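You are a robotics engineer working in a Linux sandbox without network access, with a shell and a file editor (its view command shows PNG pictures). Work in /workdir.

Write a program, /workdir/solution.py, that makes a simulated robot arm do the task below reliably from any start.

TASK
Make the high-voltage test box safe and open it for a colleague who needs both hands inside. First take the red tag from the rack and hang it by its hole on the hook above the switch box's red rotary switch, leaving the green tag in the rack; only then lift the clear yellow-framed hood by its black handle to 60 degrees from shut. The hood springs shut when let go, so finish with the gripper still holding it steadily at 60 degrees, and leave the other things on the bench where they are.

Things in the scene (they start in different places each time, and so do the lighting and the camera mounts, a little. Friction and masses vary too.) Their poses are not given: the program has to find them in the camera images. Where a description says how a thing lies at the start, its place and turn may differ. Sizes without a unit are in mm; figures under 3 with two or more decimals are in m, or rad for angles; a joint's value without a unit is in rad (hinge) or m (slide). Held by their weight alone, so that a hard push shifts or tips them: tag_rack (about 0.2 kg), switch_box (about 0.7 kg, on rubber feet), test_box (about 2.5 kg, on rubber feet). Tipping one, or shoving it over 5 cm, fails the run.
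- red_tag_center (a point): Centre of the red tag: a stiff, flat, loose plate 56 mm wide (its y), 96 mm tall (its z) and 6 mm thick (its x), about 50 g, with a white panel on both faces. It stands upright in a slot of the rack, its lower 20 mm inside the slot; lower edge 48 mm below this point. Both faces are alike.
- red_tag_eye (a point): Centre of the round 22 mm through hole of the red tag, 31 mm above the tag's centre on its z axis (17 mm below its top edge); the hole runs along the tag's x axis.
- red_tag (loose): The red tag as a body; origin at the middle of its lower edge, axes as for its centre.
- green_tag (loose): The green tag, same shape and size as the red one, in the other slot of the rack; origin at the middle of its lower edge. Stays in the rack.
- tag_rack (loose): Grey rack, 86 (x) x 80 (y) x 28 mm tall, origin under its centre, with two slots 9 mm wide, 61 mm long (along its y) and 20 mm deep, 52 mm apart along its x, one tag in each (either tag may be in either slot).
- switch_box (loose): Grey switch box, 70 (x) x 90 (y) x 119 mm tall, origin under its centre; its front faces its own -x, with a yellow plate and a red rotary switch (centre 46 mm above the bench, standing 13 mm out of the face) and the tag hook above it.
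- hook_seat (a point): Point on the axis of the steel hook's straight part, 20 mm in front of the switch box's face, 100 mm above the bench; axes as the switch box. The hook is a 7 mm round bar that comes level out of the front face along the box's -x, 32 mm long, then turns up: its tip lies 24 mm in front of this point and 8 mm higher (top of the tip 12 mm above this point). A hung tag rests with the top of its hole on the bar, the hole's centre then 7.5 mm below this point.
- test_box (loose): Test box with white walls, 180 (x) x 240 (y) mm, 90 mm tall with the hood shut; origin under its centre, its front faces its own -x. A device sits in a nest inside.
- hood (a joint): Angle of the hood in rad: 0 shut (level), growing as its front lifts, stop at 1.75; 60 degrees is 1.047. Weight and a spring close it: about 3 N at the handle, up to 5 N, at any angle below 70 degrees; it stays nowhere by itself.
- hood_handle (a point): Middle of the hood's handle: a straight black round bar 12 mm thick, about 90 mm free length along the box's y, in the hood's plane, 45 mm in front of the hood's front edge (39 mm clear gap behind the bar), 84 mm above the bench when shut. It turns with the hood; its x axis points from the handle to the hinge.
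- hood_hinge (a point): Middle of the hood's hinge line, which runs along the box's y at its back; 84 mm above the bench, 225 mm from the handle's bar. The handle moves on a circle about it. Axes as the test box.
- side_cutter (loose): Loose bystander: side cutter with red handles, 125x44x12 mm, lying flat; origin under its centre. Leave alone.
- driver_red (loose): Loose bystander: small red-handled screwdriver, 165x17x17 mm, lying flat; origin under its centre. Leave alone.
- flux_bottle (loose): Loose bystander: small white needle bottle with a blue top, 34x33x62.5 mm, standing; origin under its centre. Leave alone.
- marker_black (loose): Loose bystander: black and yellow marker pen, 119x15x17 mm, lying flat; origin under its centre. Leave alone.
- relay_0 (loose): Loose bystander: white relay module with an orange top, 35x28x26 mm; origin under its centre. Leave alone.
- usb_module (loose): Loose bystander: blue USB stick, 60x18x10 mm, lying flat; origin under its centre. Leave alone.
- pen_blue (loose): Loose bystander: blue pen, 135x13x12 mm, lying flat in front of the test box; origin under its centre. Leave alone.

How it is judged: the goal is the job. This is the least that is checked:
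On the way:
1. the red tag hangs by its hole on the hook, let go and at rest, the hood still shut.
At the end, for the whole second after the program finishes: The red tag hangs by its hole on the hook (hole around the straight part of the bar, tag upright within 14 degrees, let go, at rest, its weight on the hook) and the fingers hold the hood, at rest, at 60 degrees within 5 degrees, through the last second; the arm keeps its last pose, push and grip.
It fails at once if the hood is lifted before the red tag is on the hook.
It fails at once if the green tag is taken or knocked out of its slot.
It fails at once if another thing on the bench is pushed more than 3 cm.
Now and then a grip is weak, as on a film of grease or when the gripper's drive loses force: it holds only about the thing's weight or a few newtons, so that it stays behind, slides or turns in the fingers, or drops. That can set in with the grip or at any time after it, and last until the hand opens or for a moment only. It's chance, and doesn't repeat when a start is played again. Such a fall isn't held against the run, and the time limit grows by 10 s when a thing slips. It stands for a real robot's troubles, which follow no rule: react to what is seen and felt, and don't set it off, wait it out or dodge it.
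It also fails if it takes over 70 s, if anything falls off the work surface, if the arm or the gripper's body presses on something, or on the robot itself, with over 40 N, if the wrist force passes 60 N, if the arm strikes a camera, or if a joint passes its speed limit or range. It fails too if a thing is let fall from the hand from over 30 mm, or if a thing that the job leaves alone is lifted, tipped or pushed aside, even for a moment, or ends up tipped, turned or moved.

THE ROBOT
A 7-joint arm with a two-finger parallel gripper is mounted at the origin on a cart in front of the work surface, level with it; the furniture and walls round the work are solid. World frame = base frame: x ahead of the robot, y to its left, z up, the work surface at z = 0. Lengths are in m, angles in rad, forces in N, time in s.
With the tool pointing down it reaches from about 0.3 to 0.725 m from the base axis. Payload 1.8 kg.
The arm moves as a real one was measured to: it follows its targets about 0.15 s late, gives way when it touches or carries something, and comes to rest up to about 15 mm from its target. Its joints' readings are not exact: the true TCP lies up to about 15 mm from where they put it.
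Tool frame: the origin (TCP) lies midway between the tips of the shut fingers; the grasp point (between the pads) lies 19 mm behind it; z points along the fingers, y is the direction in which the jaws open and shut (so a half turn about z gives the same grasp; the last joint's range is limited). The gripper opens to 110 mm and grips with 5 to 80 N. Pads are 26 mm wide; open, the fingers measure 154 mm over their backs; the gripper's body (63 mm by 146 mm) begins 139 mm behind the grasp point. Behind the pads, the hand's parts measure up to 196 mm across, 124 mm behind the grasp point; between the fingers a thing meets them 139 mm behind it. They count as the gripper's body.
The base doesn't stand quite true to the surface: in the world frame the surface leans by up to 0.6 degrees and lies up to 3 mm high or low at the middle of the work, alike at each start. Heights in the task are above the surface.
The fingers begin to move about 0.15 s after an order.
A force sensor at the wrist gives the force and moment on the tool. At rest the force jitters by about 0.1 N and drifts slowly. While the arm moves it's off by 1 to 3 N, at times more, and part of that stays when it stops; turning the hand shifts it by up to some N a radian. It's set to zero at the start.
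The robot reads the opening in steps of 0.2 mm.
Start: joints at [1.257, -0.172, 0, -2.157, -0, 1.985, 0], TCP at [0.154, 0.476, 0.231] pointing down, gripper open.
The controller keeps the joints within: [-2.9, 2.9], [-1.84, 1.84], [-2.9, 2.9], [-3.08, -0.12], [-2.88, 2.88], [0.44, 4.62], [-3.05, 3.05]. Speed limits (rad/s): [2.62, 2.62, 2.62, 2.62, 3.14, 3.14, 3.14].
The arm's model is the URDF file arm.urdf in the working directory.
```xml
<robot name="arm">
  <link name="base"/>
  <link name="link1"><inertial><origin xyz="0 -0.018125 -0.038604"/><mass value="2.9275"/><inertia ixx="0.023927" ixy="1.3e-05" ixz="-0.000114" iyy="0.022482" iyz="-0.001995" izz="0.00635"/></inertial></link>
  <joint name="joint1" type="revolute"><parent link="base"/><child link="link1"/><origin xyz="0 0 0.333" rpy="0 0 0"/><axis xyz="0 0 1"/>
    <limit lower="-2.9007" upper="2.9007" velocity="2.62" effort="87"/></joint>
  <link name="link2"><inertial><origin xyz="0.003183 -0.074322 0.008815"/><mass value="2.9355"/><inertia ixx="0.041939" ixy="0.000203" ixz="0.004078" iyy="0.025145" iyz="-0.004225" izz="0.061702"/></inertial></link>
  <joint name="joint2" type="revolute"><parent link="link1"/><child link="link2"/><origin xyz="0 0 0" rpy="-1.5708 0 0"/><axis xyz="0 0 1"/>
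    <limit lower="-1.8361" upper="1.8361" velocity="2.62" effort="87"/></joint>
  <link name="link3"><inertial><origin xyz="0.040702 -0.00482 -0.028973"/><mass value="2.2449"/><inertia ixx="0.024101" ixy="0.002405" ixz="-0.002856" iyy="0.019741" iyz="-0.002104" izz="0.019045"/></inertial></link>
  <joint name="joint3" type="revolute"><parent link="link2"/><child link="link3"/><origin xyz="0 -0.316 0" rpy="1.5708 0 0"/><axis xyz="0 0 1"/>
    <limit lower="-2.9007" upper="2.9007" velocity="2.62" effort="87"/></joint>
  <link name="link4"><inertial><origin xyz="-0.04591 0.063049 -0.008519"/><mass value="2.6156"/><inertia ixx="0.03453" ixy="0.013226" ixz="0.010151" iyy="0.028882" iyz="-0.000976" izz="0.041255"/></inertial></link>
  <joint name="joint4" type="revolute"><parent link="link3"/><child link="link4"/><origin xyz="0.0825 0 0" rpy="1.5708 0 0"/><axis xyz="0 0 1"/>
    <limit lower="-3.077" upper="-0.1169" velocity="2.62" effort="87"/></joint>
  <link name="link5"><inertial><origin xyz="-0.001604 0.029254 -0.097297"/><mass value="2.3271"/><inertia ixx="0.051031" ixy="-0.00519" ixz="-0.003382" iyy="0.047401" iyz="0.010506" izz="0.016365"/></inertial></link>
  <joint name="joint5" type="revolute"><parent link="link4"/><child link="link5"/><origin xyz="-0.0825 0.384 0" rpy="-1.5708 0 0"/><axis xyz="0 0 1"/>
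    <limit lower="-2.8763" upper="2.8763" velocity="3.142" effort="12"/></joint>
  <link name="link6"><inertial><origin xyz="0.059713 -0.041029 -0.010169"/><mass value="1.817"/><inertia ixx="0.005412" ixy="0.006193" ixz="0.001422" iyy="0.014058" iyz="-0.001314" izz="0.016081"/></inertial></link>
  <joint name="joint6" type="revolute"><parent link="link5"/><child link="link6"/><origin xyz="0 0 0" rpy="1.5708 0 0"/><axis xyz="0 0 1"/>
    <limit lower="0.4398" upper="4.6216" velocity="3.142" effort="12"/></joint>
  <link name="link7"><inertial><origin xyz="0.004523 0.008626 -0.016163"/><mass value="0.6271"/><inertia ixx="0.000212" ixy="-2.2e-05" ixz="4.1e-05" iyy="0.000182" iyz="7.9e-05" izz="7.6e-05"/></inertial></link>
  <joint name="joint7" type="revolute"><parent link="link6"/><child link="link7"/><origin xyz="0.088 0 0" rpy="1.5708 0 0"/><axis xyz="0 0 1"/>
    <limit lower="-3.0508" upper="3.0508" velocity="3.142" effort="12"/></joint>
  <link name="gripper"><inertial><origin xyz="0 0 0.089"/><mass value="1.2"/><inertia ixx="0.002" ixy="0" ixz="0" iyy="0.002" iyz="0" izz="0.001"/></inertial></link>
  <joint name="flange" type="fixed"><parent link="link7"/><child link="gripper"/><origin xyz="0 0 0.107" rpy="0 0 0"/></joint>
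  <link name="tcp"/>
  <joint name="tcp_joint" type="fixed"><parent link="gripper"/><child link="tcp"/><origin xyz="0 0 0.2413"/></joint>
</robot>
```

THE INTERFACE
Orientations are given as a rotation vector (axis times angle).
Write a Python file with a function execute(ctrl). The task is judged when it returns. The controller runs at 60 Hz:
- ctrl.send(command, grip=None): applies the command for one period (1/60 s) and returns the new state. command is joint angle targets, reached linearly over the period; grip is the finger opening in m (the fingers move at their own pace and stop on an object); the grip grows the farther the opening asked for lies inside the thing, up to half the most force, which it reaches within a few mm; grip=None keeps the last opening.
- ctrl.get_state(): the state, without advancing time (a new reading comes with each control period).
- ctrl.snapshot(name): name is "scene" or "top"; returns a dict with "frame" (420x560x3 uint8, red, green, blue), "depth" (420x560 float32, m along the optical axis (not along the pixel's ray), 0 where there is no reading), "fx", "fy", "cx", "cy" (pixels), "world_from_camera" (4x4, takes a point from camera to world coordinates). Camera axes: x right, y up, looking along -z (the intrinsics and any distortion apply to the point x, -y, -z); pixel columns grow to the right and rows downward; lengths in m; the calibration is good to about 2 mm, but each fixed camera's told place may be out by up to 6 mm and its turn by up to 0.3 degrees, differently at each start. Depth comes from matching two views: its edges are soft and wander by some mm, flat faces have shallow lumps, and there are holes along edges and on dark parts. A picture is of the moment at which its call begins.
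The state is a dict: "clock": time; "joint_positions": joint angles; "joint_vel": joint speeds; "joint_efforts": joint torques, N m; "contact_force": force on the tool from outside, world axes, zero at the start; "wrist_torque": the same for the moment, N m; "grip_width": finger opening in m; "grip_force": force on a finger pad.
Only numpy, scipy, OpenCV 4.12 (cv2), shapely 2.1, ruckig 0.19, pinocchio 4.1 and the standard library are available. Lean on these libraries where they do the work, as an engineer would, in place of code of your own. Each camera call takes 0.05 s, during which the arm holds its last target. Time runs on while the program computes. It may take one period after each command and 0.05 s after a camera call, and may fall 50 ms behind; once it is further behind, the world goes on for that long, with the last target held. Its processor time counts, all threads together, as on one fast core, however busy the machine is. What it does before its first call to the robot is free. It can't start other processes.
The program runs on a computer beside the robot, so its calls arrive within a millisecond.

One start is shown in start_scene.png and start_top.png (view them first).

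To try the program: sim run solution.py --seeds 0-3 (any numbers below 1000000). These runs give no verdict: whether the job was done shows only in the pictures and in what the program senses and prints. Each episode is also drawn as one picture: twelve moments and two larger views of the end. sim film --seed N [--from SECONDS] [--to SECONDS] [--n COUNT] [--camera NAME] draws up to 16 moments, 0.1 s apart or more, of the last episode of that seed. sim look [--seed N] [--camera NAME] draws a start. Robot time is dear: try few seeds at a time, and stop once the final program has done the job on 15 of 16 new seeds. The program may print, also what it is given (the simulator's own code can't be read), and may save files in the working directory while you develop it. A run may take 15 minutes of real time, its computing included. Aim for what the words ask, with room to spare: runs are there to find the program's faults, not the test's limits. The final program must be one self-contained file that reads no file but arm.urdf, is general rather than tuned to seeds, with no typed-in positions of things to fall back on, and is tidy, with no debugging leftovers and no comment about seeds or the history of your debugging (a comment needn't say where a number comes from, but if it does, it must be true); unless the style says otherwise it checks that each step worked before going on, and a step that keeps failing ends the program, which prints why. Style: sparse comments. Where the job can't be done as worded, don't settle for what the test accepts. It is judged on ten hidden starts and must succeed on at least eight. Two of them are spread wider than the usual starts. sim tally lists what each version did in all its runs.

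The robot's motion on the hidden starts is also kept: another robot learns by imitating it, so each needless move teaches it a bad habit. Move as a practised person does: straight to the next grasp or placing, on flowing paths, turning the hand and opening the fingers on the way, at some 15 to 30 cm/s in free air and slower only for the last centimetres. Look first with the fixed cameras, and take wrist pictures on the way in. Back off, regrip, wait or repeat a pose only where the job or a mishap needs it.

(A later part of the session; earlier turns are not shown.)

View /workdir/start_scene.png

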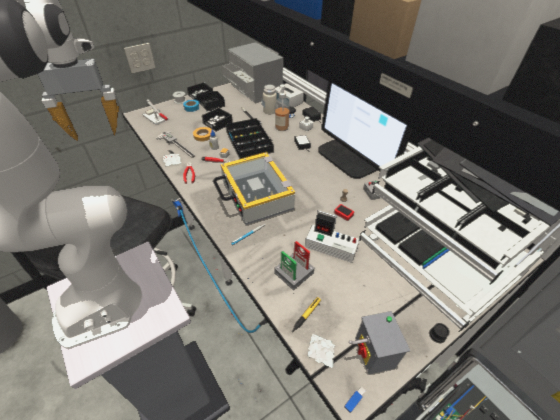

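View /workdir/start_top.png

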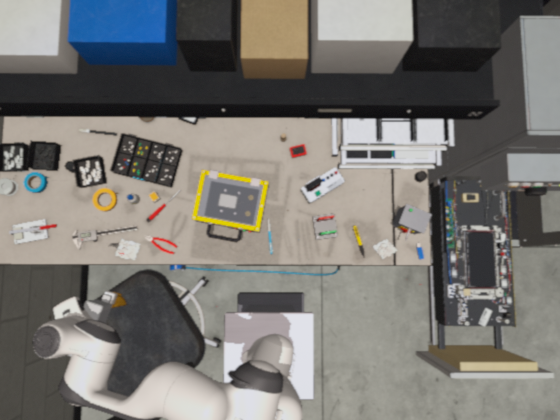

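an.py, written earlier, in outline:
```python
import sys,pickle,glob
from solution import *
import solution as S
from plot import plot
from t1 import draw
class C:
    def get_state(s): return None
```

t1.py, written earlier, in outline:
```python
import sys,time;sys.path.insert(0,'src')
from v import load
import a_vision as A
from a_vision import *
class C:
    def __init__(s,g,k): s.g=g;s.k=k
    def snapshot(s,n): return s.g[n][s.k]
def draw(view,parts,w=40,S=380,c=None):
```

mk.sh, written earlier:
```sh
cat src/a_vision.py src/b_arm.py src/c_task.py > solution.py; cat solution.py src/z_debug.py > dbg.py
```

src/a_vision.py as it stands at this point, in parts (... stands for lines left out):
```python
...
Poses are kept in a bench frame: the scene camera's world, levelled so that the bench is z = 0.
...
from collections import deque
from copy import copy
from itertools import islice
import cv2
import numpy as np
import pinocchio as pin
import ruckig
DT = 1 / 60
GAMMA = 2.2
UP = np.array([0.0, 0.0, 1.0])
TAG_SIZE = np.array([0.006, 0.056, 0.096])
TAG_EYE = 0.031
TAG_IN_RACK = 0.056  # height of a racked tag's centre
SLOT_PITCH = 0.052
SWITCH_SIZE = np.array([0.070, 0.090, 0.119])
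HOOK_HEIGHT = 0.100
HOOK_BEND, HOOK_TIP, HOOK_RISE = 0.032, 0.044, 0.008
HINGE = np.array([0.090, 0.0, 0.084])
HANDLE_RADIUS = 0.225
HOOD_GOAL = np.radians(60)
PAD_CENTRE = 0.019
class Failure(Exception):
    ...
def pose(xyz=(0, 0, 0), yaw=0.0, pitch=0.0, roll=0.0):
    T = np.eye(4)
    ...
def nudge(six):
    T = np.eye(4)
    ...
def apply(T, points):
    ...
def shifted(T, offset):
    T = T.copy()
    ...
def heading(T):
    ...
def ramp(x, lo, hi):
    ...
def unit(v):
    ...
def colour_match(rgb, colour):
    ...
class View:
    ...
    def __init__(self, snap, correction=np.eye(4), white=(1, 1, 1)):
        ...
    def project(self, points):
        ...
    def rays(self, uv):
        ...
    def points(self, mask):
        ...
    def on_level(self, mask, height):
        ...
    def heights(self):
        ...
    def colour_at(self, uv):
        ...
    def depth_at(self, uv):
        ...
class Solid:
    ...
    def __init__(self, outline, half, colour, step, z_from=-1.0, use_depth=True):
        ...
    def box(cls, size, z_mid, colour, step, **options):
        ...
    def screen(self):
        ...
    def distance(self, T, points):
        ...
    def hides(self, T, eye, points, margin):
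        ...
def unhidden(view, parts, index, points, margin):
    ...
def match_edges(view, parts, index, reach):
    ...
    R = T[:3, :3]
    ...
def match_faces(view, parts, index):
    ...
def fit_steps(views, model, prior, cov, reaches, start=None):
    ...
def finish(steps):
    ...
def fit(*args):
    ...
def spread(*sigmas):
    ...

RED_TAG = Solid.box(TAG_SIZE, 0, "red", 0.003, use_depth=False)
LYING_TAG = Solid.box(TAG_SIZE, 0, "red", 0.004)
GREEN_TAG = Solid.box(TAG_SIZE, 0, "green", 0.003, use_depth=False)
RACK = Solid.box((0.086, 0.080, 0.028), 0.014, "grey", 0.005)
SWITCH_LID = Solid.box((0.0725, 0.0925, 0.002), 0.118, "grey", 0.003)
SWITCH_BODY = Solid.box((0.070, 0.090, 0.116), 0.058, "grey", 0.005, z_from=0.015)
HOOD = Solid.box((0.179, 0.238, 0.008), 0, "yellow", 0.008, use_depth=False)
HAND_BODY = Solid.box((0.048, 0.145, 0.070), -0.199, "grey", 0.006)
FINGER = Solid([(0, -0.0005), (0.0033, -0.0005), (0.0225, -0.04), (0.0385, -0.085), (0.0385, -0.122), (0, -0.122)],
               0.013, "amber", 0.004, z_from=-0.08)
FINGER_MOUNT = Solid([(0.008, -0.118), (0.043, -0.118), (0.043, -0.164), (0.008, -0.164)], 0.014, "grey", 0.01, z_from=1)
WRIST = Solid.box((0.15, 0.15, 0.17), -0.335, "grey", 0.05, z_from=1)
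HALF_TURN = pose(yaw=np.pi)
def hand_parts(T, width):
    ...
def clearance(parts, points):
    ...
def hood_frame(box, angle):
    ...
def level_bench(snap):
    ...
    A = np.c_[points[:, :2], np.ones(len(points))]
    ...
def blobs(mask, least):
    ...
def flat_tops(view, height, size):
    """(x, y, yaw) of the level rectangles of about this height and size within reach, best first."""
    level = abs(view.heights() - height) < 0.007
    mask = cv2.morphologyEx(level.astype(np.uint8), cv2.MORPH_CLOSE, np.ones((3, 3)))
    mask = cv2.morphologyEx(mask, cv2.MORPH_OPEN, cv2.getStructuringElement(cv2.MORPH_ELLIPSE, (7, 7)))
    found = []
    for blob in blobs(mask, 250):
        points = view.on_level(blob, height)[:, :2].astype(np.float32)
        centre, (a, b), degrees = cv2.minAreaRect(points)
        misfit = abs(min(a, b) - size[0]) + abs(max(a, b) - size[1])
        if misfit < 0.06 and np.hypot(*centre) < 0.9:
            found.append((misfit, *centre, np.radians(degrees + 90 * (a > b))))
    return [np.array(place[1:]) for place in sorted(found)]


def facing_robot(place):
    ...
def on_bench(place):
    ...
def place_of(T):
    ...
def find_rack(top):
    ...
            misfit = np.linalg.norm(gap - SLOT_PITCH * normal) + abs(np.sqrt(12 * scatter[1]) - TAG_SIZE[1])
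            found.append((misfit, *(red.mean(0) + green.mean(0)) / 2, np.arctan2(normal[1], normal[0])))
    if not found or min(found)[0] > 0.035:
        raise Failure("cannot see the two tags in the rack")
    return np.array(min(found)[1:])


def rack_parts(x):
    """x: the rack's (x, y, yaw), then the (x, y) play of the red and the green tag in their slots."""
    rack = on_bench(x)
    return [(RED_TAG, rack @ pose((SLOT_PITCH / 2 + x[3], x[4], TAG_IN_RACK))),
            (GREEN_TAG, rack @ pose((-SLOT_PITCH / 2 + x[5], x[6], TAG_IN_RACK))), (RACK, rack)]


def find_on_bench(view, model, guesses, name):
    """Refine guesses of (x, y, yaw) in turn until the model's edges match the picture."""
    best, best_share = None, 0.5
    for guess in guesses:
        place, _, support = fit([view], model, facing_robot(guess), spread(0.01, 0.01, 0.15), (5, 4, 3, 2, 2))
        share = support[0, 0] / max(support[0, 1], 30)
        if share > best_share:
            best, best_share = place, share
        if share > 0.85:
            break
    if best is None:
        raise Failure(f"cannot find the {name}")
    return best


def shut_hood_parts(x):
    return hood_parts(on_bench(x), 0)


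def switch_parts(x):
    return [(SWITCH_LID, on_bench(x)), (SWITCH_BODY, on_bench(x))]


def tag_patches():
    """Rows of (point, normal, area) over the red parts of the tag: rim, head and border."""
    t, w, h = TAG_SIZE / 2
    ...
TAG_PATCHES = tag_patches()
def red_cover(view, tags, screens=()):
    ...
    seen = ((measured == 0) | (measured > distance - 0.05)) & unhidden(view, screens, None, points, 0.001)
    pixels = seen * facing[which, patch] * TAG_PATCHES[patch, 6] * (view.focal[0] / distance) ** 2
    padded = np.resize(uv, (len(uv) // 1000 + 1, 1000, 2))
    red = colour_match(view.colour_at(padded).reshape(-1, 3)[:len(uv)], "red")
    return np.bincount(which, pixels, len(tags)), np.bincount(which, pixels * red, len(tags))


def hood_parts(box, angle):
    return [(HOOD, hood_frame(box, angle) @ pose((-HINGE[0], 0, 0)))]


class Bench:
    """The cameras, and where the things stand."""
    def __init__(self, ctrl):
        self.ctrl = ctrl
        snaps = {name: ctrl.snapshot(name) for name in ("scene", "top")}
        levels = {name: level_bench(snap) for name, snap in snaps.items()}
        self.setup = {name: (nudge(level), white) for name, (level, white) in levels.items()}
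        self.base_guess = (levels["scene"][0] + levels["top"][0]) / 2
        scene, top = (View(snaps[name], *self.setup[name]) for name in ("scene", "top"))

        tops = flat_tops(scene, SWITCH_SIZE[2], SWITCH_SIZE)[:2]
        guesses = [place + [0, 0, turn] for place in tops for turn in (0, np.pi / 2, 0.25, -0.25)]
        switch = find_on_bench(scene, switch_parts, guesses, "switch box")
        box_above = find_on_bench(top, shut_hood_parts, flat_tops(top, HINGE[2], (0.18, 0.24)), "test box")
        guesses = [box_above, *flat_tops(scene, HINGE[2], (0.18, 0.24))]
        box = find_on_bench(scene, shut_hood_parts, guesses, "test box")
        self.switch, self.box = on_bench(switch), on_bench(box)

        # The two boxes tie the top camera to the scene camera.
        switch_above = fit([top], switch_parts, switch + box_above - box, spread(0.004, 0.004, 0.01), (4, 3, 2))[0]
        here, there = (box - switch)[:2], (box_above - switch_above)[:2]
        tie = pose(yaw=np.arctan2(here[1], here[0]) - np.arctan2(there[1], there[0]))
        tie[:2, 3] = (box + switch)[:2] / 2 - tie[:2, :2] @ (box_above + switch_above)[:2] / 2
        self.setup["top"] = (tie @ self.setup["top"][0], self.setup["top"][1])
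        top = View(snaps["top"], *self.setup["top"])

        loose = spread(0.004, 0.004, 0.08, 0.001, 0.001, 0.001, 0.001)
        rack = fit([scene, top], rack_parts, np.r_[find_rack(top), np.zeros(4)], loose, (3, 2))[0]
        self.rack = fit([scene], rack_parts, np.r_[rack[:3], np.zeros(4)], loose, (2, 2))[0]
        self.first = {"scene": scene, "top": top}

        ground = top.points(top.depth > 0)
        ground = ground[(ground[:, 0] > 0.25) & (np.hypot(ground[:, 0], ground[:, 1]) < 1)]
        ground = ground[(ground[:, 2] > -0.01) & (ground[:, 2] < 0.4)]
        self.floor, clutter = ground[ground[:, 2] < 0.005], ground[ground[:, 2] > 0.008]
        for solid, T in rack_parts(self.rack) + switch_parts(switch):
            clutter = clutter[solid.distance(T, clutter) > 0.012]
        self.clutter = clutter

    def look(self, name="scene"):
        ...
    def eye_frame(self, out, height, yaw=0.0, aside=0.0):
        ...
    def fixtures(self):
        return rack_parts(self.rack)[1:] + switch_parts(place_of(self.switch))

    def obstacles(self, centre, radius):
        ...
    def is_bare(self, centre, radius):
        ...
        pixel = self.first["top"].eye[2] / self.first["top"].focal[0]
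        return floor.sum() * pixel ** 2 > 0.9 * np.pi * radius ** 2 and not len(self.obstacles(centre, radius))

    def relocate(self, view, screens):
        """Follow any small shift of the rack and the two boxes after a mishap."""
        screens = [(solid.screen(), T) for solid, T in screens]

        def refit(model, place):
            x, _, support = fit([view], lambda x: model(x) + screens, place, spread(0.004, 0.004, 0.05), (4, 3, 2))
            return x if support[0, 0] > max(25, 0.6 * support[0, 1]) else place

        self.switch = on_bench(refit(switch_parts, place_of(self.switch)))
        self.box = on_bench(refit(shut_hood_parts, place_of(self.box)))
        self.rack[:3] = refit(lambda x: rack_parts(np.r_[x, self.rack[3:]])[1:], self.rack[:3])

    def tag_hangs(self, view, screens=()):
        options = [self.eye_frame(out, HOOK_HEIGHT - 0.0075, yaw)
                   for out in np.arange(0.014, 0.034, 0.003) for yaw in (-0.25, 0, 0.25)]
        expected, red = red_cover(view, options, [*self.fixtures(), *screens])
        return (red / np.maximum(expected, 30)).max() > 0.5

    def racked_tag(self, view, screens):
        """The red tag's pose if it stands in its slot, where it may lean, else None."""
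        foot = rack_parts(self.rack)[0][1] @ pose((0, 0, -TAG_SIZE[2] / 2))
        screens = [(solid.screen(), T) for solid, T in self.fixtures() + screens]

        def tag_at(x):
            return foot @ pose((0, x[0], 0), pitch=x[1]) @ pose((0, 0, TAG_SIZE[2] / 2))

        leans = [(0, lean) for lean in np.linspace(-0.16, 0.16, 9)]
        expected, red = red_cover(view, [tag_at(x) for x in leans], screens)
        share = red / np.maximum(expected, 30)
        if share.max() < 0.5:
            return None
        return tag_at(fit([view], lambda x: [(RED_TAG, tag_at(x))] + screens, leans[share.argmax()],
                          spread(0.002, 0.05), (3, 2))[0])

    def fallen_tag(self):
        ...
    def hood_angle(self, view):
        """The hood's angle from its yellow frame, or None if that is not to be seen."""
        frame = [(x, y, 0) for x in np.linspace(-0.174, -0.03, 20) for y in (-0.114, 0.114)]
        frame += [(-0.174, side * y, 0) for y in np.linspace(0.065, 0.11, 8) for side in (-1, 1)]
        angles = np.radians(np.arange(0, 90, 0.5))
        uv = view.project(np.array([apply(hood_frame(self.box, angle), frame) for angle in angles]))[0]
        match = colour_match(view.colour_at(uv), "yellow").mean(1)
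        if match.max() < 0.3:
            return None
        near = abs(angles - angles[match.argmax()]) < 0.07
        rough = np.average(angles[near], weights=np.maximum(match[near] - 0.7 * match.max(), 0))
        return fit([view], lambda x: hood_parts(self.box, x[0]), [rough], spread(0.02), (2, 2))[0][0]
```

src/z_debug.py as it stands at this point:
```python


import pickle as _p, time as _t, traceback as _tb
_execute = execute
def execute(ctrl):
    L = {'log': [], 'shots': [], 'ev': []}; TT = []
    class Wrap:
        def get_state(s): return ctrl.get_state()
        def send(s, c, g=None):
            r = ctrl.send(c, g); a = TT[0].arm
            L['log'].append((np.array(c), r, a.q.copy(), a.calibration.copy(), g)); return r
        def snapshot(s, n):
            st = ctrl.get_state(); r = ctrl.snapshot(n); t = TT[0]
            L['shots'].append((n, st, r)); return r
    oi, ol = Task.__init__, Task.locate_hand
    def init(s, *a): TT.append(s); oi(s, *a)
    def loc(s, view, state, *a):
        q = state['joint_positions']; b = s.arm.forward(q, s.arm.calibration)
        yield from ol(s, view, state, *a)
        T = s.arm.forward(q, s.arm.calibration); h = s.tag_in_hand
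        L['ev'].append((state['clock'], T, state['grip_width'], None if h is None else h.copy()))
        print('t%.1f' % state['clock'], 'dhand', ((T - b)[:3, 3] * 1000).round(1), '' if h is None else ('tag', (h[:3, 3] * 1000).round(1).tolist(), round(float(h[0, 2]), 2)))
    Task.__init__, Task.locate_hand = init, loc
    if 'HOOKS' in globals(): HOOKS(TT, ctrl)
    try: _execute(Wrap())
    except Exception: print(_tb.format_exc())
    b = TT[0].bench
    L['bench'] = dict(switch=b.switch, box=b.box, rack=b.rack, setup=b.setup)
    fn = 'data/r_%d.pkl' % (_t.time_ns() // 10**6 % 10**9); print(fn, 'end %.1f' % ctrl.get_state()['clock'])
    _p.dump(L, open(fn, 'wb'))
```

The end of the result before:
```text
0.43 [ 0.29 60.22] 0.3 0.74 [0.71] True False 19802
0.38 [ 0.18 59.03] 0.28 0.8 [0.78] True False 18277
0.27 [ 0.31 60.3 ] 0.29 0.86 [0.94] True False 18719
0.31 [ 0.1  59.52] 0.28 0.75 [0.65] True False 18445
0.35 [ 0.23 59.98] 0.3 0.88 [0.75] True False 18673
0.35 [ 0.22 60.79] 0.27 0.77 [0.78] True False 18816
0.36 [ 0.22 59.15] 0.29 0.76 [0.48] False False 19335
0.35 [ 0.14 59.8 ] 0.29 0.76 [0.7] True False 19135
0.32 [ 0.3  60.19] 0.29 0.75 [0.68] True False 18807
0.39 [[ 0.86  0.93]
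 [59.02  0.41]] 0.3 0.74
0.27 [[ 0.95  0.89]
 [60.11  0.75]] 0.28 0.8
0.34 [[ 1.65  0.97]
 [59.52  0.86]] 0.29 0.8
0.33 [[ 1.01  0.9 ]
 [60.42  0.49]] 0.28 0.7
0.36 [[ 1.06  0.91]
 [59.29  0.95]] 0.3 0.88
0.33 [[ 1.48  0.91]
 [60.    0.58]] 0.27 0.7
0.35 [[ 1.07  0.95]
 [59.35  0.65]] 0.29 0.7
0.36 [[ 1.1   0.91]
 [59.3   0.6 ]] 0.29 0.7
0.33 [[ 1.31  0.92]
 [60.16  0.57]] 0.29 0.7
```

```bash
cd /workdir; cat > t7.py <<'E'
from an import *
ims=[]
for f in sorted(glob.glob('data/r_*'))[5:8]:
    L=pickle.load(open(f,'rb'));sh=L['shots']
    class C:
        def snapshot(s,n): return sh[n=='top'][2]
    b=Bench(C());print(b.rack*1000,L['bench']['rack']*1000,b.setup['top'][0][:2,3]*1000,L['bench']['setup']['top'][0][:2,3]*1000,(b.box-L['bench']['box'])[:2,3]*1000)
    ims.append(np.vstack([draw(b.first[k],rack_parts(b.rack),30,450) for k in b.first]))
cv2.imwrite('b.png',np.hstack(ims))
E
python t7.py
```

View /workdir/b.png

```text
[ 459.79 -184.41 2906.04    0.04   -0.13   -0.49   -0.01] [ 459.81 -184.41 2906.23    0.05   -0.14   -0.48   -0.02] [ 5.73 12.37] [ 5.71 12.32] [0.02 0.03]
[ 543.2  -310.16  -22.13    0.16   -0.15    0.08   -0.55] [ 542.97 -315.76  -26.35    0.26   -0.12    0.1    -0.5 ] [4.25 1.7 ] [4.2  1.42] [0.07 0.44]
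[ 482.65 -225.54 2915.4    -0.5     0.07   -0.28    0.07] [ 482.65 -225.54 2915.44   -0.5     0.07   -0.28    0.07] [-3.06 10.2 ] [-3.44  9.53] [0.43 0.32]
```

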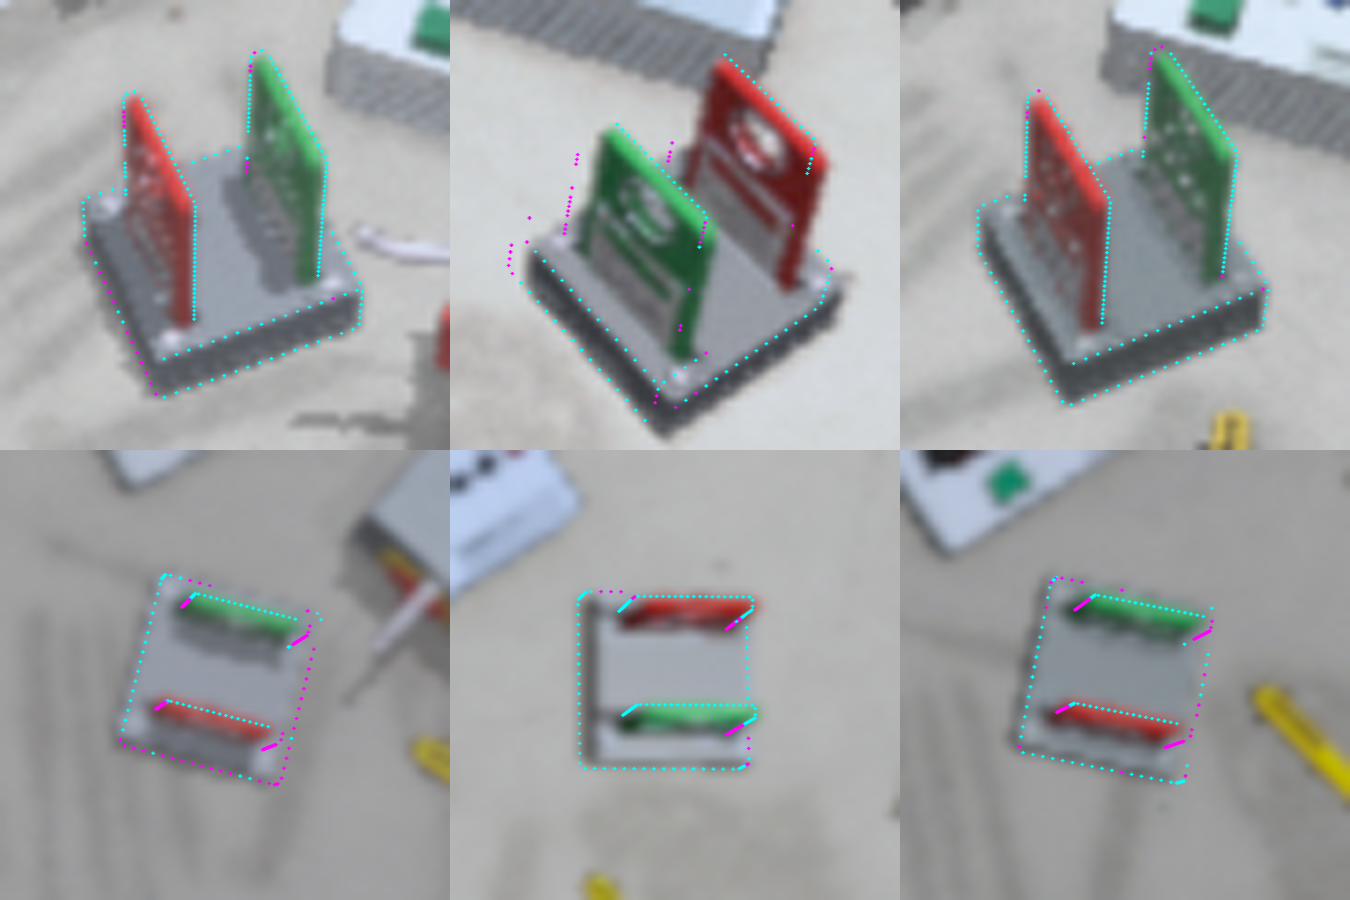

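```bash
cd /workdir; python - <<'E'
s=open('src/a_vision.py').read()
a=s.index("        loose = spread(0.004, 0.004, 0.08");b=s.index("        self.first = {")
s=s[:a]+'''        rack = find_rack(top)
        guesses = [rack + [x, y, 0] for x, y in ((0, 0), (0, -0.006), (0, 0.006), (0.005, 0), (-0.005, 0))]
        self.rack = on_bench(find_on_bench(scene, lambda x: rack_parts(on_bench(x)), guesses, "tag rack"))
'''+s[b:]
a=s.index("def rack_parts");b=s.index("def find_on_bench")
s=s[:a]+'''def rack_parts(rack):
    return [(RED_TAG, rack @ pose((SLOT_PITCH / 2, 0, TAG_IN_RACK))),
            (GREEN_TAG, rack @ pose((-SLOT_PITCH / 2, 0, TAG_IN_RACK))), (RACK, rack)]


'''+s[b:]
s=s.replace("fit([view], model, facing_robot(guess), spread","fit([view], lambda x: model(on_bench(x)), guess, spread")
s=s.replace("self.rack = on_bench(find_on_bench(scene, lambda x: rack_parts(on_bench(x)), guesses","self.rack = on_bench(find_on_bench(scene, rack_parts, guesses")
s=s.replace("share = support[0, 0] / max(support[0, 1], 30)","share = support[:2, 0].sum() / max(support[:2, 1].sum(), 30)").replace("if share > 0.85:","if share > 0.8:")
s=s.replace('''def shut_hood_parts(x):
    return hood_parts(on_bench(x), 0)


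''','').replace("shut_hood_parts","hood_parts").replace("def hood_parts(box, angle):","def hood_parts(box, angle=0.0):")
s=s.replace('''def switch_parts(x):
    return [(SWITCH_LID, on_bench(x)), (SWITCH_BODY, on_bench(x))]''','''def switch_parts(switch):
    return [(SWITCH_LID, switch), (SWITCH_BODY, switch)]''')
s=s.replace("guesses = [place + [0, 0, turn] for","guesses = [facing_robot(place + [0, 0, turn]) for")
s=s.replace("return [np.array(place[1:]) for place in sorted(found)]","return [facing_robot(place[1:]) for place in sorted(found)]")
s=s.replace("switch_above = fit([top], switch_parts, switch + box_above - box, spread(0.004, 0.004, 0.01), (4, 3, 2))[0]","switch_above = fit([top], lambda x: switch_parts(on_bench(x)), switch + box_above - box,\n                           spread(0.004, 0.004, 0.01), (4, 3, 2))[0]")
s=s.replace("+ switch_parts(switch):","+ switch_parts(self.switch):").replace("switch_parts(place_of(self.switch))","switch_parts(self.switch)")
a=s.index("        def refit(");b=s.index("    def tag_hangs")
s=s[:a]+'''        def refit(model, T):
            x, _, support = fit([view], lambda x: model(on_bench(x)) + screens, place_of(T),
                                spread(0.004, 0.004, 0.05), (4, 3, 2))
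            return on_bench(x) if support[0, 0] > max(25, 0.6 * support[0, 1]) else T

        self.switch = refit(switch_parts, self.switch)
        self.box = refit(hood_parts, self.box)
        self.rack = refit(lambda T: rack_parts(T)[1:], self.rack)

'''+s[b:]
s=s.replace("if match.max() < 0.3:","if match.max() < 0.25:")
open('src/a_vision.py','w').write(s)
E
sh mk.sh; cat > t8.py <<'E'
from t1 import *
import glob
f0=A.fit;L=[]
def f(*a,**k): r=f0(*a,**k);L.append(r);return r
rng=np.random.default_rng(0)
for i in range(len(glob.glob('data/g_*'))):
    L.clear();A.fit=f;t=time.process_time();b=Bench(C(load(i),0));t=time.process_time()-t;A.fit=f0
    sc=b.first['scene'];co=find_rack(b.first['top']);p=place_of(b.rack);E=[]
    for k in range(4):
        g=p+rng.uniform(-1,1,3)*[.005,.008,.1]
        E.append(np.abs(find_on_bench(sc,rack_parts,[g+[x,y,0] for x, y in ((0, 0), (0, -0.006), (0, 0.006), (0.005, 0), (-0.005, 0))],'')-p)[:2].max())
    e,r=red_cover(sc,[rack_parts(b.rack)[0][1]],b.fixtures());T=b.racked_tag(sc,[])
    print(i,'%.2f'%t,[round(float(r[2][:2,0].sum()/r[2][:2,1].sum()),2) for r in L],((co-p)[:2]*1000).round(1),'basin %.1f'%(max(E)*1000),(r/e).round(2),None if T is None else ((np.linalg.inv(rack_parts(b.rack)[0][1])@T)[:2,3]*1000).round(1),b.tag_hangs(sc))
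E
export OMP_NUM_THREADS=1 OPENBLAS_NUM_THREADS=1; python t8.py
```

```text
0 0.45 [0.95, 0.94, 0.88, 0.9, 0.99] [1.  3.8] basin 0.0 [0.94] [0.3 0.3] False
1 0.39 [0.91, 0.9, 0.81, 0.89, 0.96] [1.1 4.4] basin 0.0 [0.78] [0.1 0.2] False
2 0.34 [0.88, 0.93, 0.89, 0.88, 0.81] [0.3 6.3] basin 0.0 [0.71] [-0. -0.] False
3 0.38 [0.85, 0.91, 0.72, 0.72, 0.92, 0.9] [1.  4.4] basin 0.0 [0.75] [-0.1 -0.3] False
4 0.34 [0.95, 0.91, 0.87, 0.94, 0.84] [0.8 4.9] basin 0.0 [0.65] [0.2 0.2] False
5 0.34 [0.9, 0.92, 0.84, 0.9, 0.87] [-1.1  7. ] basin 0.0 [0.78] [0.1 0. ] False
6 0.36 [0.88, 0.89, 0.86, 0.93, 0.83] [2.  5.1] basin 0.0 [0.79] [ 0.1 -0.4] False
7 0.36 [0.94, 0.94, 0.72, 0.71, 0.9, 0.82] [1.3 5.6] basin 0.0 [0.7] [-0.2  0. ] False
8 0.42 [0.79, 0.62, 0.81, 0.92, 0.8, 0.81, 0.89, 0.82] [-1.1  4.5] basin 0.0 [0.69] [0.1 0.1] False
9 0.36 [0.92, 0.89, 0.85, 0.85, 0.86] [1.7 6.6] basin 0.0 [0.68] [-0.1 -0.4] False
10 0.41 [0.98, 0.91, 0.89, 0.92, 0.87] [1.  6.4] basin 0.1 [0.78] [0.3 0. ] False
11 0.38 [0.95, 0.91, 0.77, 0.76, 0.9, 0.83] [0.1 6.2] basin 0.0 [0.87] [-0.1 -0.1] False
12 0.38 [0.91, 0.92, 0.63, 0.64, 0.96, 0.88] [0.6 5.4] basin 0.0 [0.9] [ 0.2 -0.8] False
13 0.39 [0.97, 0.91, 0.78, 0.77, 0.86, 0.81] [2.  6.8] basin 0.0 [0.77] [-0.   0.4] False
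14 0.37 [0.89, 0.9, 0.86, 0.95, 0.96] [-0.7  6.5] basin 0.0 [0.88] [-0.  -0.2] False
15 0.40 [0.93, 0.88, 0.74, 0.76, 0.9, 0.81] [0.9 1.4] basin 0.0 [0.82] [-0.1  0.1] False
16 0.37 [0.9, 0.9, 0.75, 0.78, 0.93, 0.88] [-0.3  2.9] basin 0.0 [0.84] [-0.1 -0.1] False
17 0.55 [0.97, 0.92, 0.72, 0.72, 0.93, 0.75, 0.75, 0.75, 0.75, 0.75] [2.5 4. ] basin 0.1 [0.84] [-0. -0.] False
18 0.38 [0.89, 0.91, 0.84, 0.88, 0.88] [0.3 4.9] basin 0.0 [0.85] [ 0.  -0.2] False
19 0.40 [0.9, 0.94, 0.76, 0.76, 0.8, 0.87] [0.4 6.3] basin 0.0 [0.69] [ 0.  -0.1] False
20 0.61 [0.79, 0.57, 0.79, 0.8, 0.62, 0.54, 0.47, 0.4, 0.92, 0.9, 0.91, 0.9] [-1.2  1.7] basin 0.0 [0.97] [0.1 0.5] False
21 0.36 [0.91, 0.92, 0.81, 0.94, 0.87] [0.8 4.3] basin 0.0 [0.84] [ 0.  -0.2] False
22 0.33 [0.91, 0.92, 0.84, 0.84, 0.81] [1.7 3.6] basin 0.0 [0.83] [-0.1  0.1] False
23 0.35 [0.91, 0.9, 0.67, 0.67, 0.94, 0.85] [1.1 4.5] basin 0.0 [0.54] [0. 0.] False
24 0.37 [0.89, 0.91, 0.89, 0.88, 0.98] [2.1 5. ] basin 0.0 [0.92] [0.1 0.3] False
25 0.40 [0.92, 0.91, 0.88, 0.81, 0.86] [0.5 4.5] basin 0.0 [0.74] [ 0.2 -0.3] False
26 0.37 [0.91, 0.92, 0.83, 0.87, 0.83] [0.4 5.3] basin 0.0 [0.83] [0.1 0.1] False
27 0.36 [0.97, 0.91, 0.85, 0.88, 0.97] [3.  4.1] basin 0.0 [0.92] [0.3 0. ] False
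28 0.37 [0.93, 0.91, 0.77, 0.77, 0.83, 0.82] [0.2 6.7] basin 0.0 [0.68] [ 0.  -0.1] False
29 0.38 [0.84, 0.9, 0.81, 0.83, 0.88] [-0.8  3.7] basin 0.1 [0.93] [ 0.2 -0.9] False
30 0.37 [0.9, 0.91, 0.89, 0.89, 0.82] [-1.   1.3] basin 0.0 [0.86] [0.  0.2] False
31 0.51 [0.9, 0.91, 0.84, 0.89, 0.71, 0.71, 0.71, 0.71, 0.71] [-0.   6.2] basin 0.0 [0.59] [-0.2  0.3] False
32 0.36 [0.86, 0.92, 0.89, 0.92, 0.88] [0.4 0.8] basin 0.0 [0.74] [ 0.1 -0.2] False
33 0.40 [0.86, 0.91, 0.69, 0.7, 0.9, 0.84] [0.8 6.1] basin 0.0 [0.84] [-0.1  0.3] False
34 0.39 [0.86, 0.92, 0.68, 0.69, 0.84, 0.94] [2.  4.6] basin 0.0 [0.88] [ 0.1 -0.2] False
35 0.38 [0.96, 0.91, 0.72, 0.7, 0.93, 0.91] [0.6 5.5] basin 0.0 [0.86] [0.1 0.6] False
36 0.38 [0.92, 0.92, 0.78, 0.77, 0.89, 0.82] [1.3 3.9] basin 0.0 [0.65] [-0.1  0.1] False
37 0.37 [0.92, 0.91, 0.69, 0.69, 0.83, 0.86] [1.1 6.4] basin 0.0 [0.81] [0.1 0. ] False
38 0.35 [0.91, 0.91, 0.84, 0.85, 0.93] [4. 7.] basin 0.0 [0.79] [0.3 0.9] False
39 0.52 [0.91, 0.92, 0.82, 0.74, 0.77, 0.77, 0.77, 0.77, 0.77] [3.6 7.2] basin 0.0 [0.83] [-0.1  0. ] False
40 0.36 [0.97, 0.89, 0.84, 0.95, 0.87] [1.2 5.7] basin 0.0 [0.85] [-0. -0.] False
41 0.38 [0.95, 0.91, 0.78, 0.77, 0.84, 0.97] [0.9 6.5] basin 0.0 [0.89] [-0.4 -0.6] False
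42 0.42 [0.92, 0.91, 0.73, 0.75, 0.95, 0.84] [1.3 5.8] basin 0.0 [0.82] [0.2 0.1] False
43 0.32 [0.97, 0.93, 0.87, 0.9, 0.85] [-0.6  7.5] basin 0.0 [0.6] [ 0.  -0.1] False
44 0.42 [0.98, 0.93, 0.7, 0.69, 0.89, 0.99] [1.2 2.4] basin 0.0 [0.94] [-0.4 -0.5] False
45 0.37 [0.94, 0.93, 0.83, 0.89, 0.96] [-0.7  3.9] basin 0.0 [0.88] [-0.1 -0.2] False
46 0.39 [0.92, 0.91, 0.84, 0.89, 0.87] [0.3 5.8] basin 0.0 [0.72] [0.2 0.1] False
47 0.37 [0.91, 0.89, 0.69, 0.69, 0.9, 0.92] [0.5 5.3] basin 0.1 [0.67] [-0.  -0.1] False
48 0.40 [0.94, 0.89, 0.8, 0.8, 0.93, 0.96] [1.2 4.2] basin 0.0 [0.83] [-0.1 -0.1] False
49 0.54 [0.86, 0.91, 0.86, 0.91, 0.79, 0.79, 0.79, 0.79, 0.79] [1.4 5.2] basin 0.0 [0.78] [ 0.1 -0.2] False
```

```bash
cd /workdir; sed -i 's/0.238, 0.008)/0.238, 0.007)/; s/share.max() < 0.5/share.max() < 0.4/; s/solid.distance(T, clutter) > 0.012/solid.distance(T, clutter) > 0.015/' src/a_vision.py
python - <<'E'
s=open('src/z_debug.py').read()
s=s.replace("r = ctrl.send(c, g); a","g = FAULT(TT[0], g) if 'FAULT' in globals() else g\n            r = ctrl.send(c, g); a")
s=s.replace("print('t%.1f' % state","if h is not None or abs(T - b)[:3, 3].max() > .004: print('t%.1f' % state")
s=s.replace("print(_tb.format_exc())","print(_tb.format_exc()[-900:])")
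open('src/z_debug.py','w').write(s)
E
cat > fault.py <<'E'
_F={}
def _win(k,cond,t,d):
    if cond and k not in _F: _F[k]=t; print('EMULATED',k,'%.1f'%t)
    return k in _F and t<_F[k]+d
def FAULT(T,g):
    a=T.arm;t=a.now;held=T.tag_in_hand is not None
    if held: _F.setdefault('t0',t)
    if 'stay' in SC and _win('stay',held,t,.5): return .06
    if 'mid' in SC and _win('mid',held and t>_F['t0']+SC['mid'],t,.3): return .06
    if 'slide' in SC and _win('slide',held and t>_F['t0']+SC['slide'],t,SC['d']): return .0585
    if 'hood' in SC and _win('hood',g==0 and a.hand()[2,3]>SC['hood'],t,.5): return .07
    return g
E
cat > ft.sh <<'E'
sh mk.sh; (cat dbg.py fault.py; echo "SC=$1"; echo "$3") > dbf.py; sim run dbf.py --seeds $2
E
sh ft.sh "dict(stay=1,hood=.08)" 9; sh ft.sh "dict(mid=1.5)" 10-12
```

```text
seed 9: ran (23.94 s, 0.06 s of it while the program computed)
  peaks (forces smoothed over 0.04 s; joint_speed as a share of its limit): {'wrist_N': 6.03, 'joint_speed': 0.34}
  printed:
    t0.0 dhand [-9.   7.2 -8. ] 
    t2.4 dhand [-12.3   4.9   0.3] 
    EMULATED stay 4.5
    Mishap: the tag slipped out of the fingers.
    t8.3 dhand [-0.1 -0.2 -0.3] ('tag', [-0.3, 0.0, 1.0], -0.01)
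    t9.1 dhand [0.1 0.8 1.1] ('tag', [-0.1, 0.0, 1.3], -0.01)
    t10.0 dhand [-0.3 -0.1  0. ] ('tag', [0.2, -0.0, 1.4], -0.01)
    EMULATED hood 16.4
    Mishap: the handle slipped out of the fingers.
    Done: the red tag hangs on the hook and the hood is held at 60.2 degrees.
    data/r_219489910.pkl end 22.6
seed 9 drawn, picture: /workdir/pics/film_62_9.png
1 run
seed 10: ran (11.41 s, 0.16 s of it while the program computed)
  peaks (forces smoothed over 0.04 s; joint_speed as a share of its limit): {'wrist_N': 2.91, 'joint_speed': 0.29}
  printed:
    t0.0 dhand [-2.7  3.  -7.2] 
    t2.3 dhand [-6.6  3.9 -2.5] 
    t5.1 dhand [0.  0.1 0.2] ('tag', [-0.2, -0.0, 0.7], 0.0)
    EMULATED mid 5.9
    t5.8 dhand [0.3 0.9 0. ] ('tag', [0.1, -0.0, 0.4], -0.01)
    Mishap: the tag slipped out of the fingers.
    Stopped: cannot make out how the fallen red tag lies.
    data/r_219580779.pkl end 10.1
seed 11: ran (12.05 s, 0.15 s of it while the program computed)
  peaks (forces smoothed over 0.04 s; joint_speed as a share of its limit): {'wrist_N': 2.91, 'joint_speed': 0.34}
  printed:
    t0.0 dhand [-12.5  -3.  -13.1] 
    t2.6 dhand [-6.1  5.6 -2.9] 
    t5.4 dhand [-1.2 -1.  -0.7] ('tag', [0.4, -0.0, 0.9], -0.0)
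    EMULATED mid 6.2
    t6.1 dhand [-1.   0.6 -1.2] ('tag', [0.8, -0.0, 0.8], -0.02)
    Mishap: the tag slipped out of the fingers.
    Stopped: the fallen red tag lies where the fingers cannot get at it.
    data/r_219592934.pkl end 10.8
seed 12: ran (11.1 s, 0.28 s of it while the program computed)
  peaks (forces smoothed over 0.04 s; joint_speed as a share of its limit): {'wrist_N': 2.72, 'joint_speed': 0.33}
  printed:
    t0.0 dhand [-4.4 -9.5 -4.9] 
    t2.3 dhand [-4.   4.4 -5.9] 
    t5.0 dhand [ 0.1 -0.1 -0.4] ('tag', [-0.5, 0.0, 0.8], 0.01)
    EMULATED mid 5.8
    Mishap: the tag slipped out of the fingers.
    t6.0 dhand [2.  2.8 0.7] ('tag', [-1.1, 0.0, 4.5], 0.02)
    Stopped: the fallen red tag lies where the fingers cannot get at it.
    data/r_219580485.pkl end 9.8
seed 10 drawn, picture: /workdir/pics/film_65_10.png
seed 11 drawn, picture: /workdir/pics/film_65_11.png
seed 12 drawn, picture: /workdir/pics/film_65_12.png
3 run
```

```bash
cd /workdir; cat > t9.py <<'E'
from an import *
import time,traceback
def setup(k):
    L=get(k);sh=L['shots']
    class C:
        last=False
        def snapshot(s,n):
            c=[x for x in sh if x[0]==n];return c[-1 if s.last else 0][2]
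        def get_state(s): return L['log'][-1][1] if s.last else sh[0][1]
    c=C();T=Task(c,model);c.last=True;T.arm.state=c.get_state();T.arm.calibration=L['log'][-1][3];T.arm.start();return T
if __name__=='__main__':
  ims=[]
  for k in sys.argv[1:]:
    T=setup(k);b=T.bench;r0=S.red_cover;last=[]
    def rc(v,t,s=()): last[:]=[t[0]];r=r0(v,t,s);(len(t)==1 and print(r));return r
    S.red_cover=rc
    t=time.process_time()
    try: tag=b.fallen_tag()
    except Failure as e: print(e);tag=last[0]
    S.red_cover=r0;print(tag*1000,time.process_time()-t)
    ims.append(np.vstack([draw(b.look(n),[(RED_TAG,tag)]+b.fixtures(),45,500,b.look(n).project(tag[:3,3])[0].round()) for n in ('scene','top')]))
  cv2.imwrite('b.png',np.hstack(ims))
E
python t9.py 580779 592934 580485
```

View /workdir/b.png

```text
(array([251.59]), array([0.]))
(array([146.39]), array([18.3]))
cannot make out how the fallen red tag lies
[[   -0.    -898.88   438.2    322.75]
 [   -0.     438.2    898.88  -211.23]
 [-1000.       0.      -0.       3.  ]
 [    0.       0.       0.    1000.  ]] 1.766220426
(array([82.36]), array([79.5]))
(array([75.67]), array([55.33]))
[[ 630.44  268.3   728.4   559.62]
 [-775.9   190.    601.57 -299.15]
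 [  23.01 -944.41  327.95   11.79]
 [   0.      0.      0.   1000.  ]] 1.67821133
(array([348.7]), array([336.04]))
(array([147.89]), array([105.92]))
[[   -0.94   942.89  -333.11   430.3 ]
 [   -0.6   -333.11  -942.89  -474.71]
 [-1000.      -0.69     0.88     2.97]
 [    0.       0.       0.    1000.  ]] 1.5952238000000003
```

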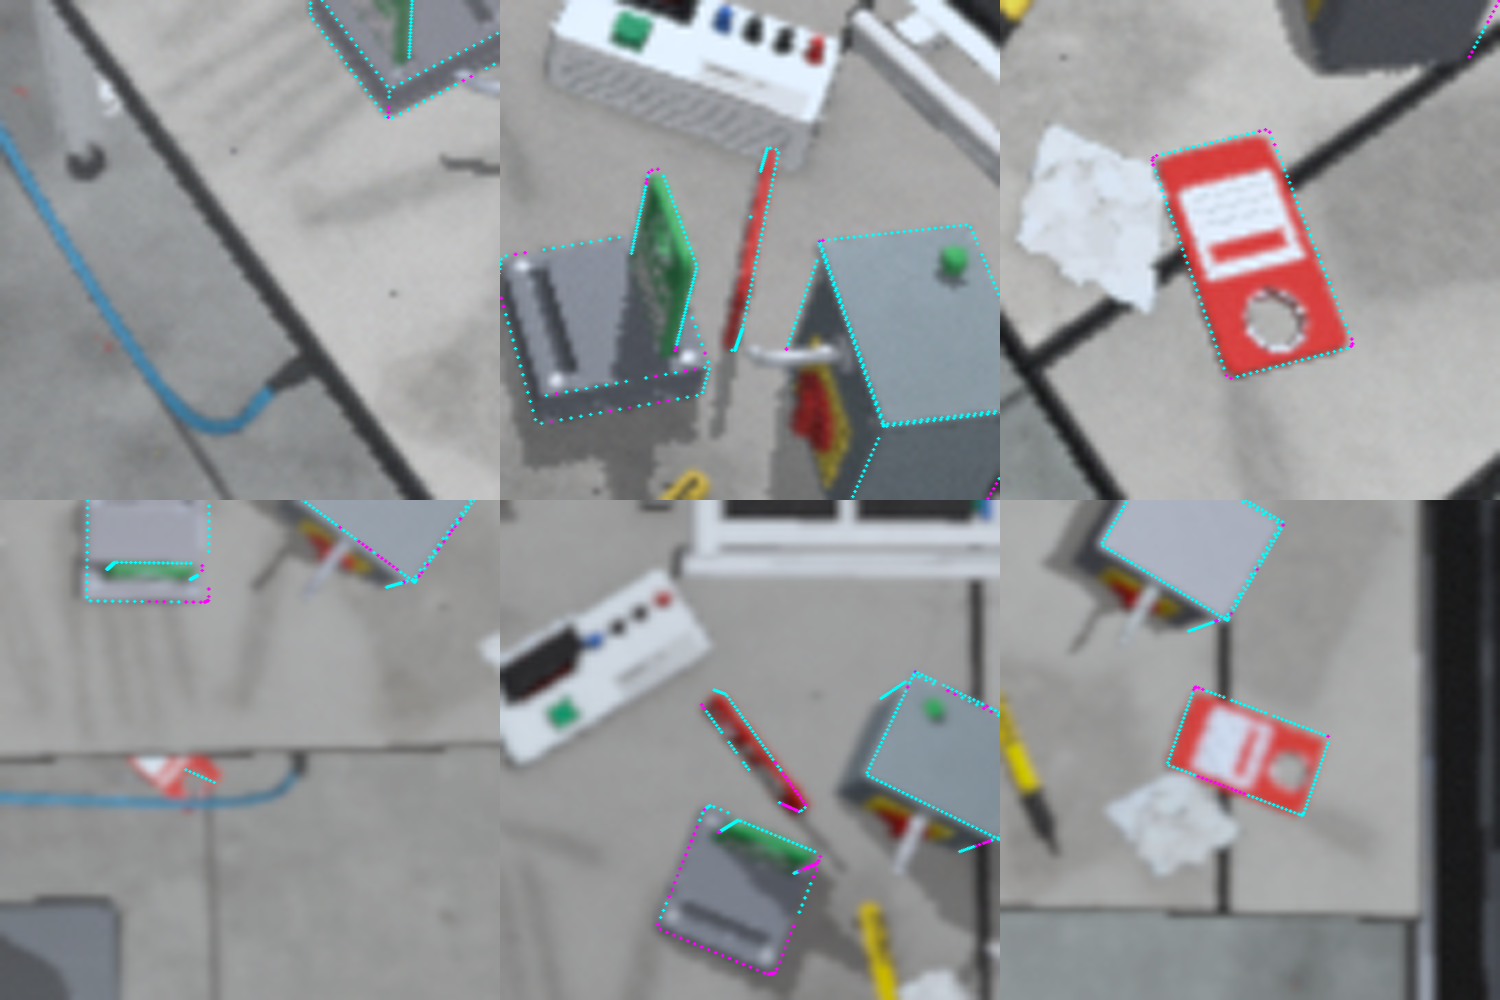

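```bash
cd /workdir; cat > t10.py <<'E'
from t9 import *
T=setup(sys.argv[1]);b=T.bench;tag=b.fallen_tag();ob=b.obstacles(tag[:3,3],.08);print((apply(np.linalg.inv(tag),ob)*1000).round().astype(int)[::max(1,len(ob)//25)].tolist())
for sl in (.8,.95,.65,1.27,1.57):
    print(sl,[(low,T.arm.can_reach(T.at_height(g,.185)),T.arm.can_reach(T.at_height(g,.185),g),T.arm.can_reach(T.at_height(g,.185),g,T.at_height(g,.185),*[b.eye_frame(.058,h)@np.linalg.inv(tag)@g for h in (.21,.1)])) for g,low in T.lying_grasps(tag,[sl])])
offsets = sorted(np.mgrid[-6:7, -12:13].reshape(2, -1).T * 0.03, key=np.linalg.norm)
sp=[s for s in tag[:2,3]+offsets if np.hypot(*s)<.65 and b.is_bare(s,.06)];print(np.round(sp,2).tolist())
E
export OMP_NUM_THREADS=1 OPENBLAS_NUM_THREADS=1; python t10.py 580485
```

```text
[[-6, 62, 5], [-8, 7, -67], [-5, -1, -67], [-7, 38, 37], [-5, 9, -31], [-5, -7, -61], [-6, 39, 60], [-7, -3, -39], [-5, 29, 44], [-15, 16, 22], [-13, 30, 58], [-7, 7, 8], [-20, 16, 33], [-9, 9, 23], [-5, 17, 45], [-10, -20, -42], [-13, 10, 37], [-5, 23, 70], [-7, 10, 47], [-6, -4, 20], [-11, 9, 54], [-9, 3, 48], [-6, 1, 54], [-5, -56, -44], [-12, -59, -33], [-11, -69, -37], [-10, -70, -28], [-12, -72, -24]]
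0.8 []
0.95 [(np.True_, True, True, False), (np.True_, True, True, False)]
0.65 []
1.27 [(np.True_, True, True, False), (np.True_, True, True, False)]
1.57 [(np.True_, True, True, False), (np.True_, True, True, False)]
[]
```

```bash
cd /workdir; cat > t10.py <<'E'
from t9 import *
T=setup(sys.argv[1]);b=T.bench;tag=b.fallen_tag();a=T.arm
for g,low in T.lying_grasps(tag,[.95]):
    q,start=a.q,a.goal
    for goal in [T.at_height(g,.185),*[b.eye_frame(.058,h)@np.linalg.inv(tag)@g for h in (.21,.1)]]:
        path,l,an=straight(start,goal);start=goal
        for i,s in enumerate(np.linspace(0,1,21)):
            q=a.inverse(path(s),q,a.calibration,3)
            if i%5==0: print(q,round(abs(a.forward(q,a.calibration)-path(s)).max(),4))
        print()
im=np.full((600,1300,3),255,np.uint8);px=lambda P:(np.clip(599-((P[:,0]-.25)*1000).astype(int),0,599),np.clip(650-(P[:,1]*1000).astype(int),0,1299))
im[px(b.floor)]=(0,200,0);im[px(b.clutter)]=(0,0,255);cv2.imwrite('b.png',cv2.erode(im,np.ones((2,2))))
c=np.array([.42,-.3]);print((np.linalg.norm(b.floor[:,:2]-c,axis=1)<.06).sum()*(b.first['top'].eye[2]/b.first['top'].focal[0])**2/np.pi/.0036)
E
export OMP_NUM_THREADS=1 OPENBLAS_NUM_THREADS=1; python t10.py 580485
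```

View /workdir/b.png

```text
[ 0.34 -0.23  0.01 -2.22 -0.01  1.99  0.01] 0.0
[-0.11 -0.22  0.   -2.22  0.14  1.89  0.05] 0.0
[-0.53 -0.01 -0.01 -2.01  0.24  1.75  0.15] 0.0
[-0.85  0.34 -0.01 -1.59  0.33  1.56  0.41] 0.0
[-1.09  0.87 -0.02 -0.8   0.45  1.26  0.87] 0.0

[-1.09  0.87 -0.02 -0.8   0.45  1.26  0.87] 0.0
[-0.95  0.33 -0.01 -1.62  0.33  1.86  0.51] 0.0
[-0.82 -0.02 -0.01 -2.16  0.29  2.4   0.23] 0.0
[-0.67 -0.21 -0.01 -2.57  0.47  2.97 -0.22] 0.0
[-0.58 -0.21 -0.03 -2.49  2.6   3.04 -2.66] 0.0

[-0.58 -0.21 -0.03 -2.49  2.6   3.04 -2.66] 0.0
[-0.6  -0.15 -0.03 -2.5   2.69  2.97 -2.76] 0.0
[-0.62 -0.1  -0.03 -2.52  2.75  2.89 -2.84] 0.0
[-0.64 -0.04 -0.03 -2.53  2.8   2.82 -2.9 ] 0.0
[-0.65  0.03 -0.02 -2.54  2.82  2.75 -2.94] 0.0105

[ 0.34 -0.23  0.01 -2.22 -0.01  1.99  0.01] 0.0
[-0.08 -0.43 -0.   -2.45  0.14  2.12 -0.7 ] 0.0
[-0.53 -0.28 -0.02 -2.34  0.34  2.06 -1.48] 0.0
[-0.87  0.14 -0.03 -1.88  0.42  1.8  -2.03] 0.0
[-1.08  0.87 -0.03 -0.8   0.46  1.26 -2.27] 0.0

[-1.08  0.87 -0.03 -0.8   0.46  1.26 -2.27] 0.0
[-0.94  0.33 -0.02 -1.62  0.33  1.86 -2.63] 0.0
[-0.81 -0.02 -0.02 -2.16  0.29  2.4  -2.91] 0.0
[-0.65 -0.21 -0.03 -2.57  0.49  2.98 -2.99] 0.313
[-0.62 -0.98  0.13 -2.79 -2.24  3.55 -0.45] 0.3929

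[-0.57 -0.13 -0.17 -2.96  0.01  3.68 -2.99] 0.2851
[-0.67 -0.   -0.17 -2.84 -0.4   3.81 -2.99] 0.0079
[-0.67  0.11 -0.16 -2.83 -0.36  3.91 -2.99] 0.0385
[-0.66  0.22 -0.15 -2.81 -0.33  4.   -2.99] 0.0592
[-0.66  0.33 -0.14 -2.78 -0.31  4.09 -2.99] 0.0722

0.7248535858970891
```

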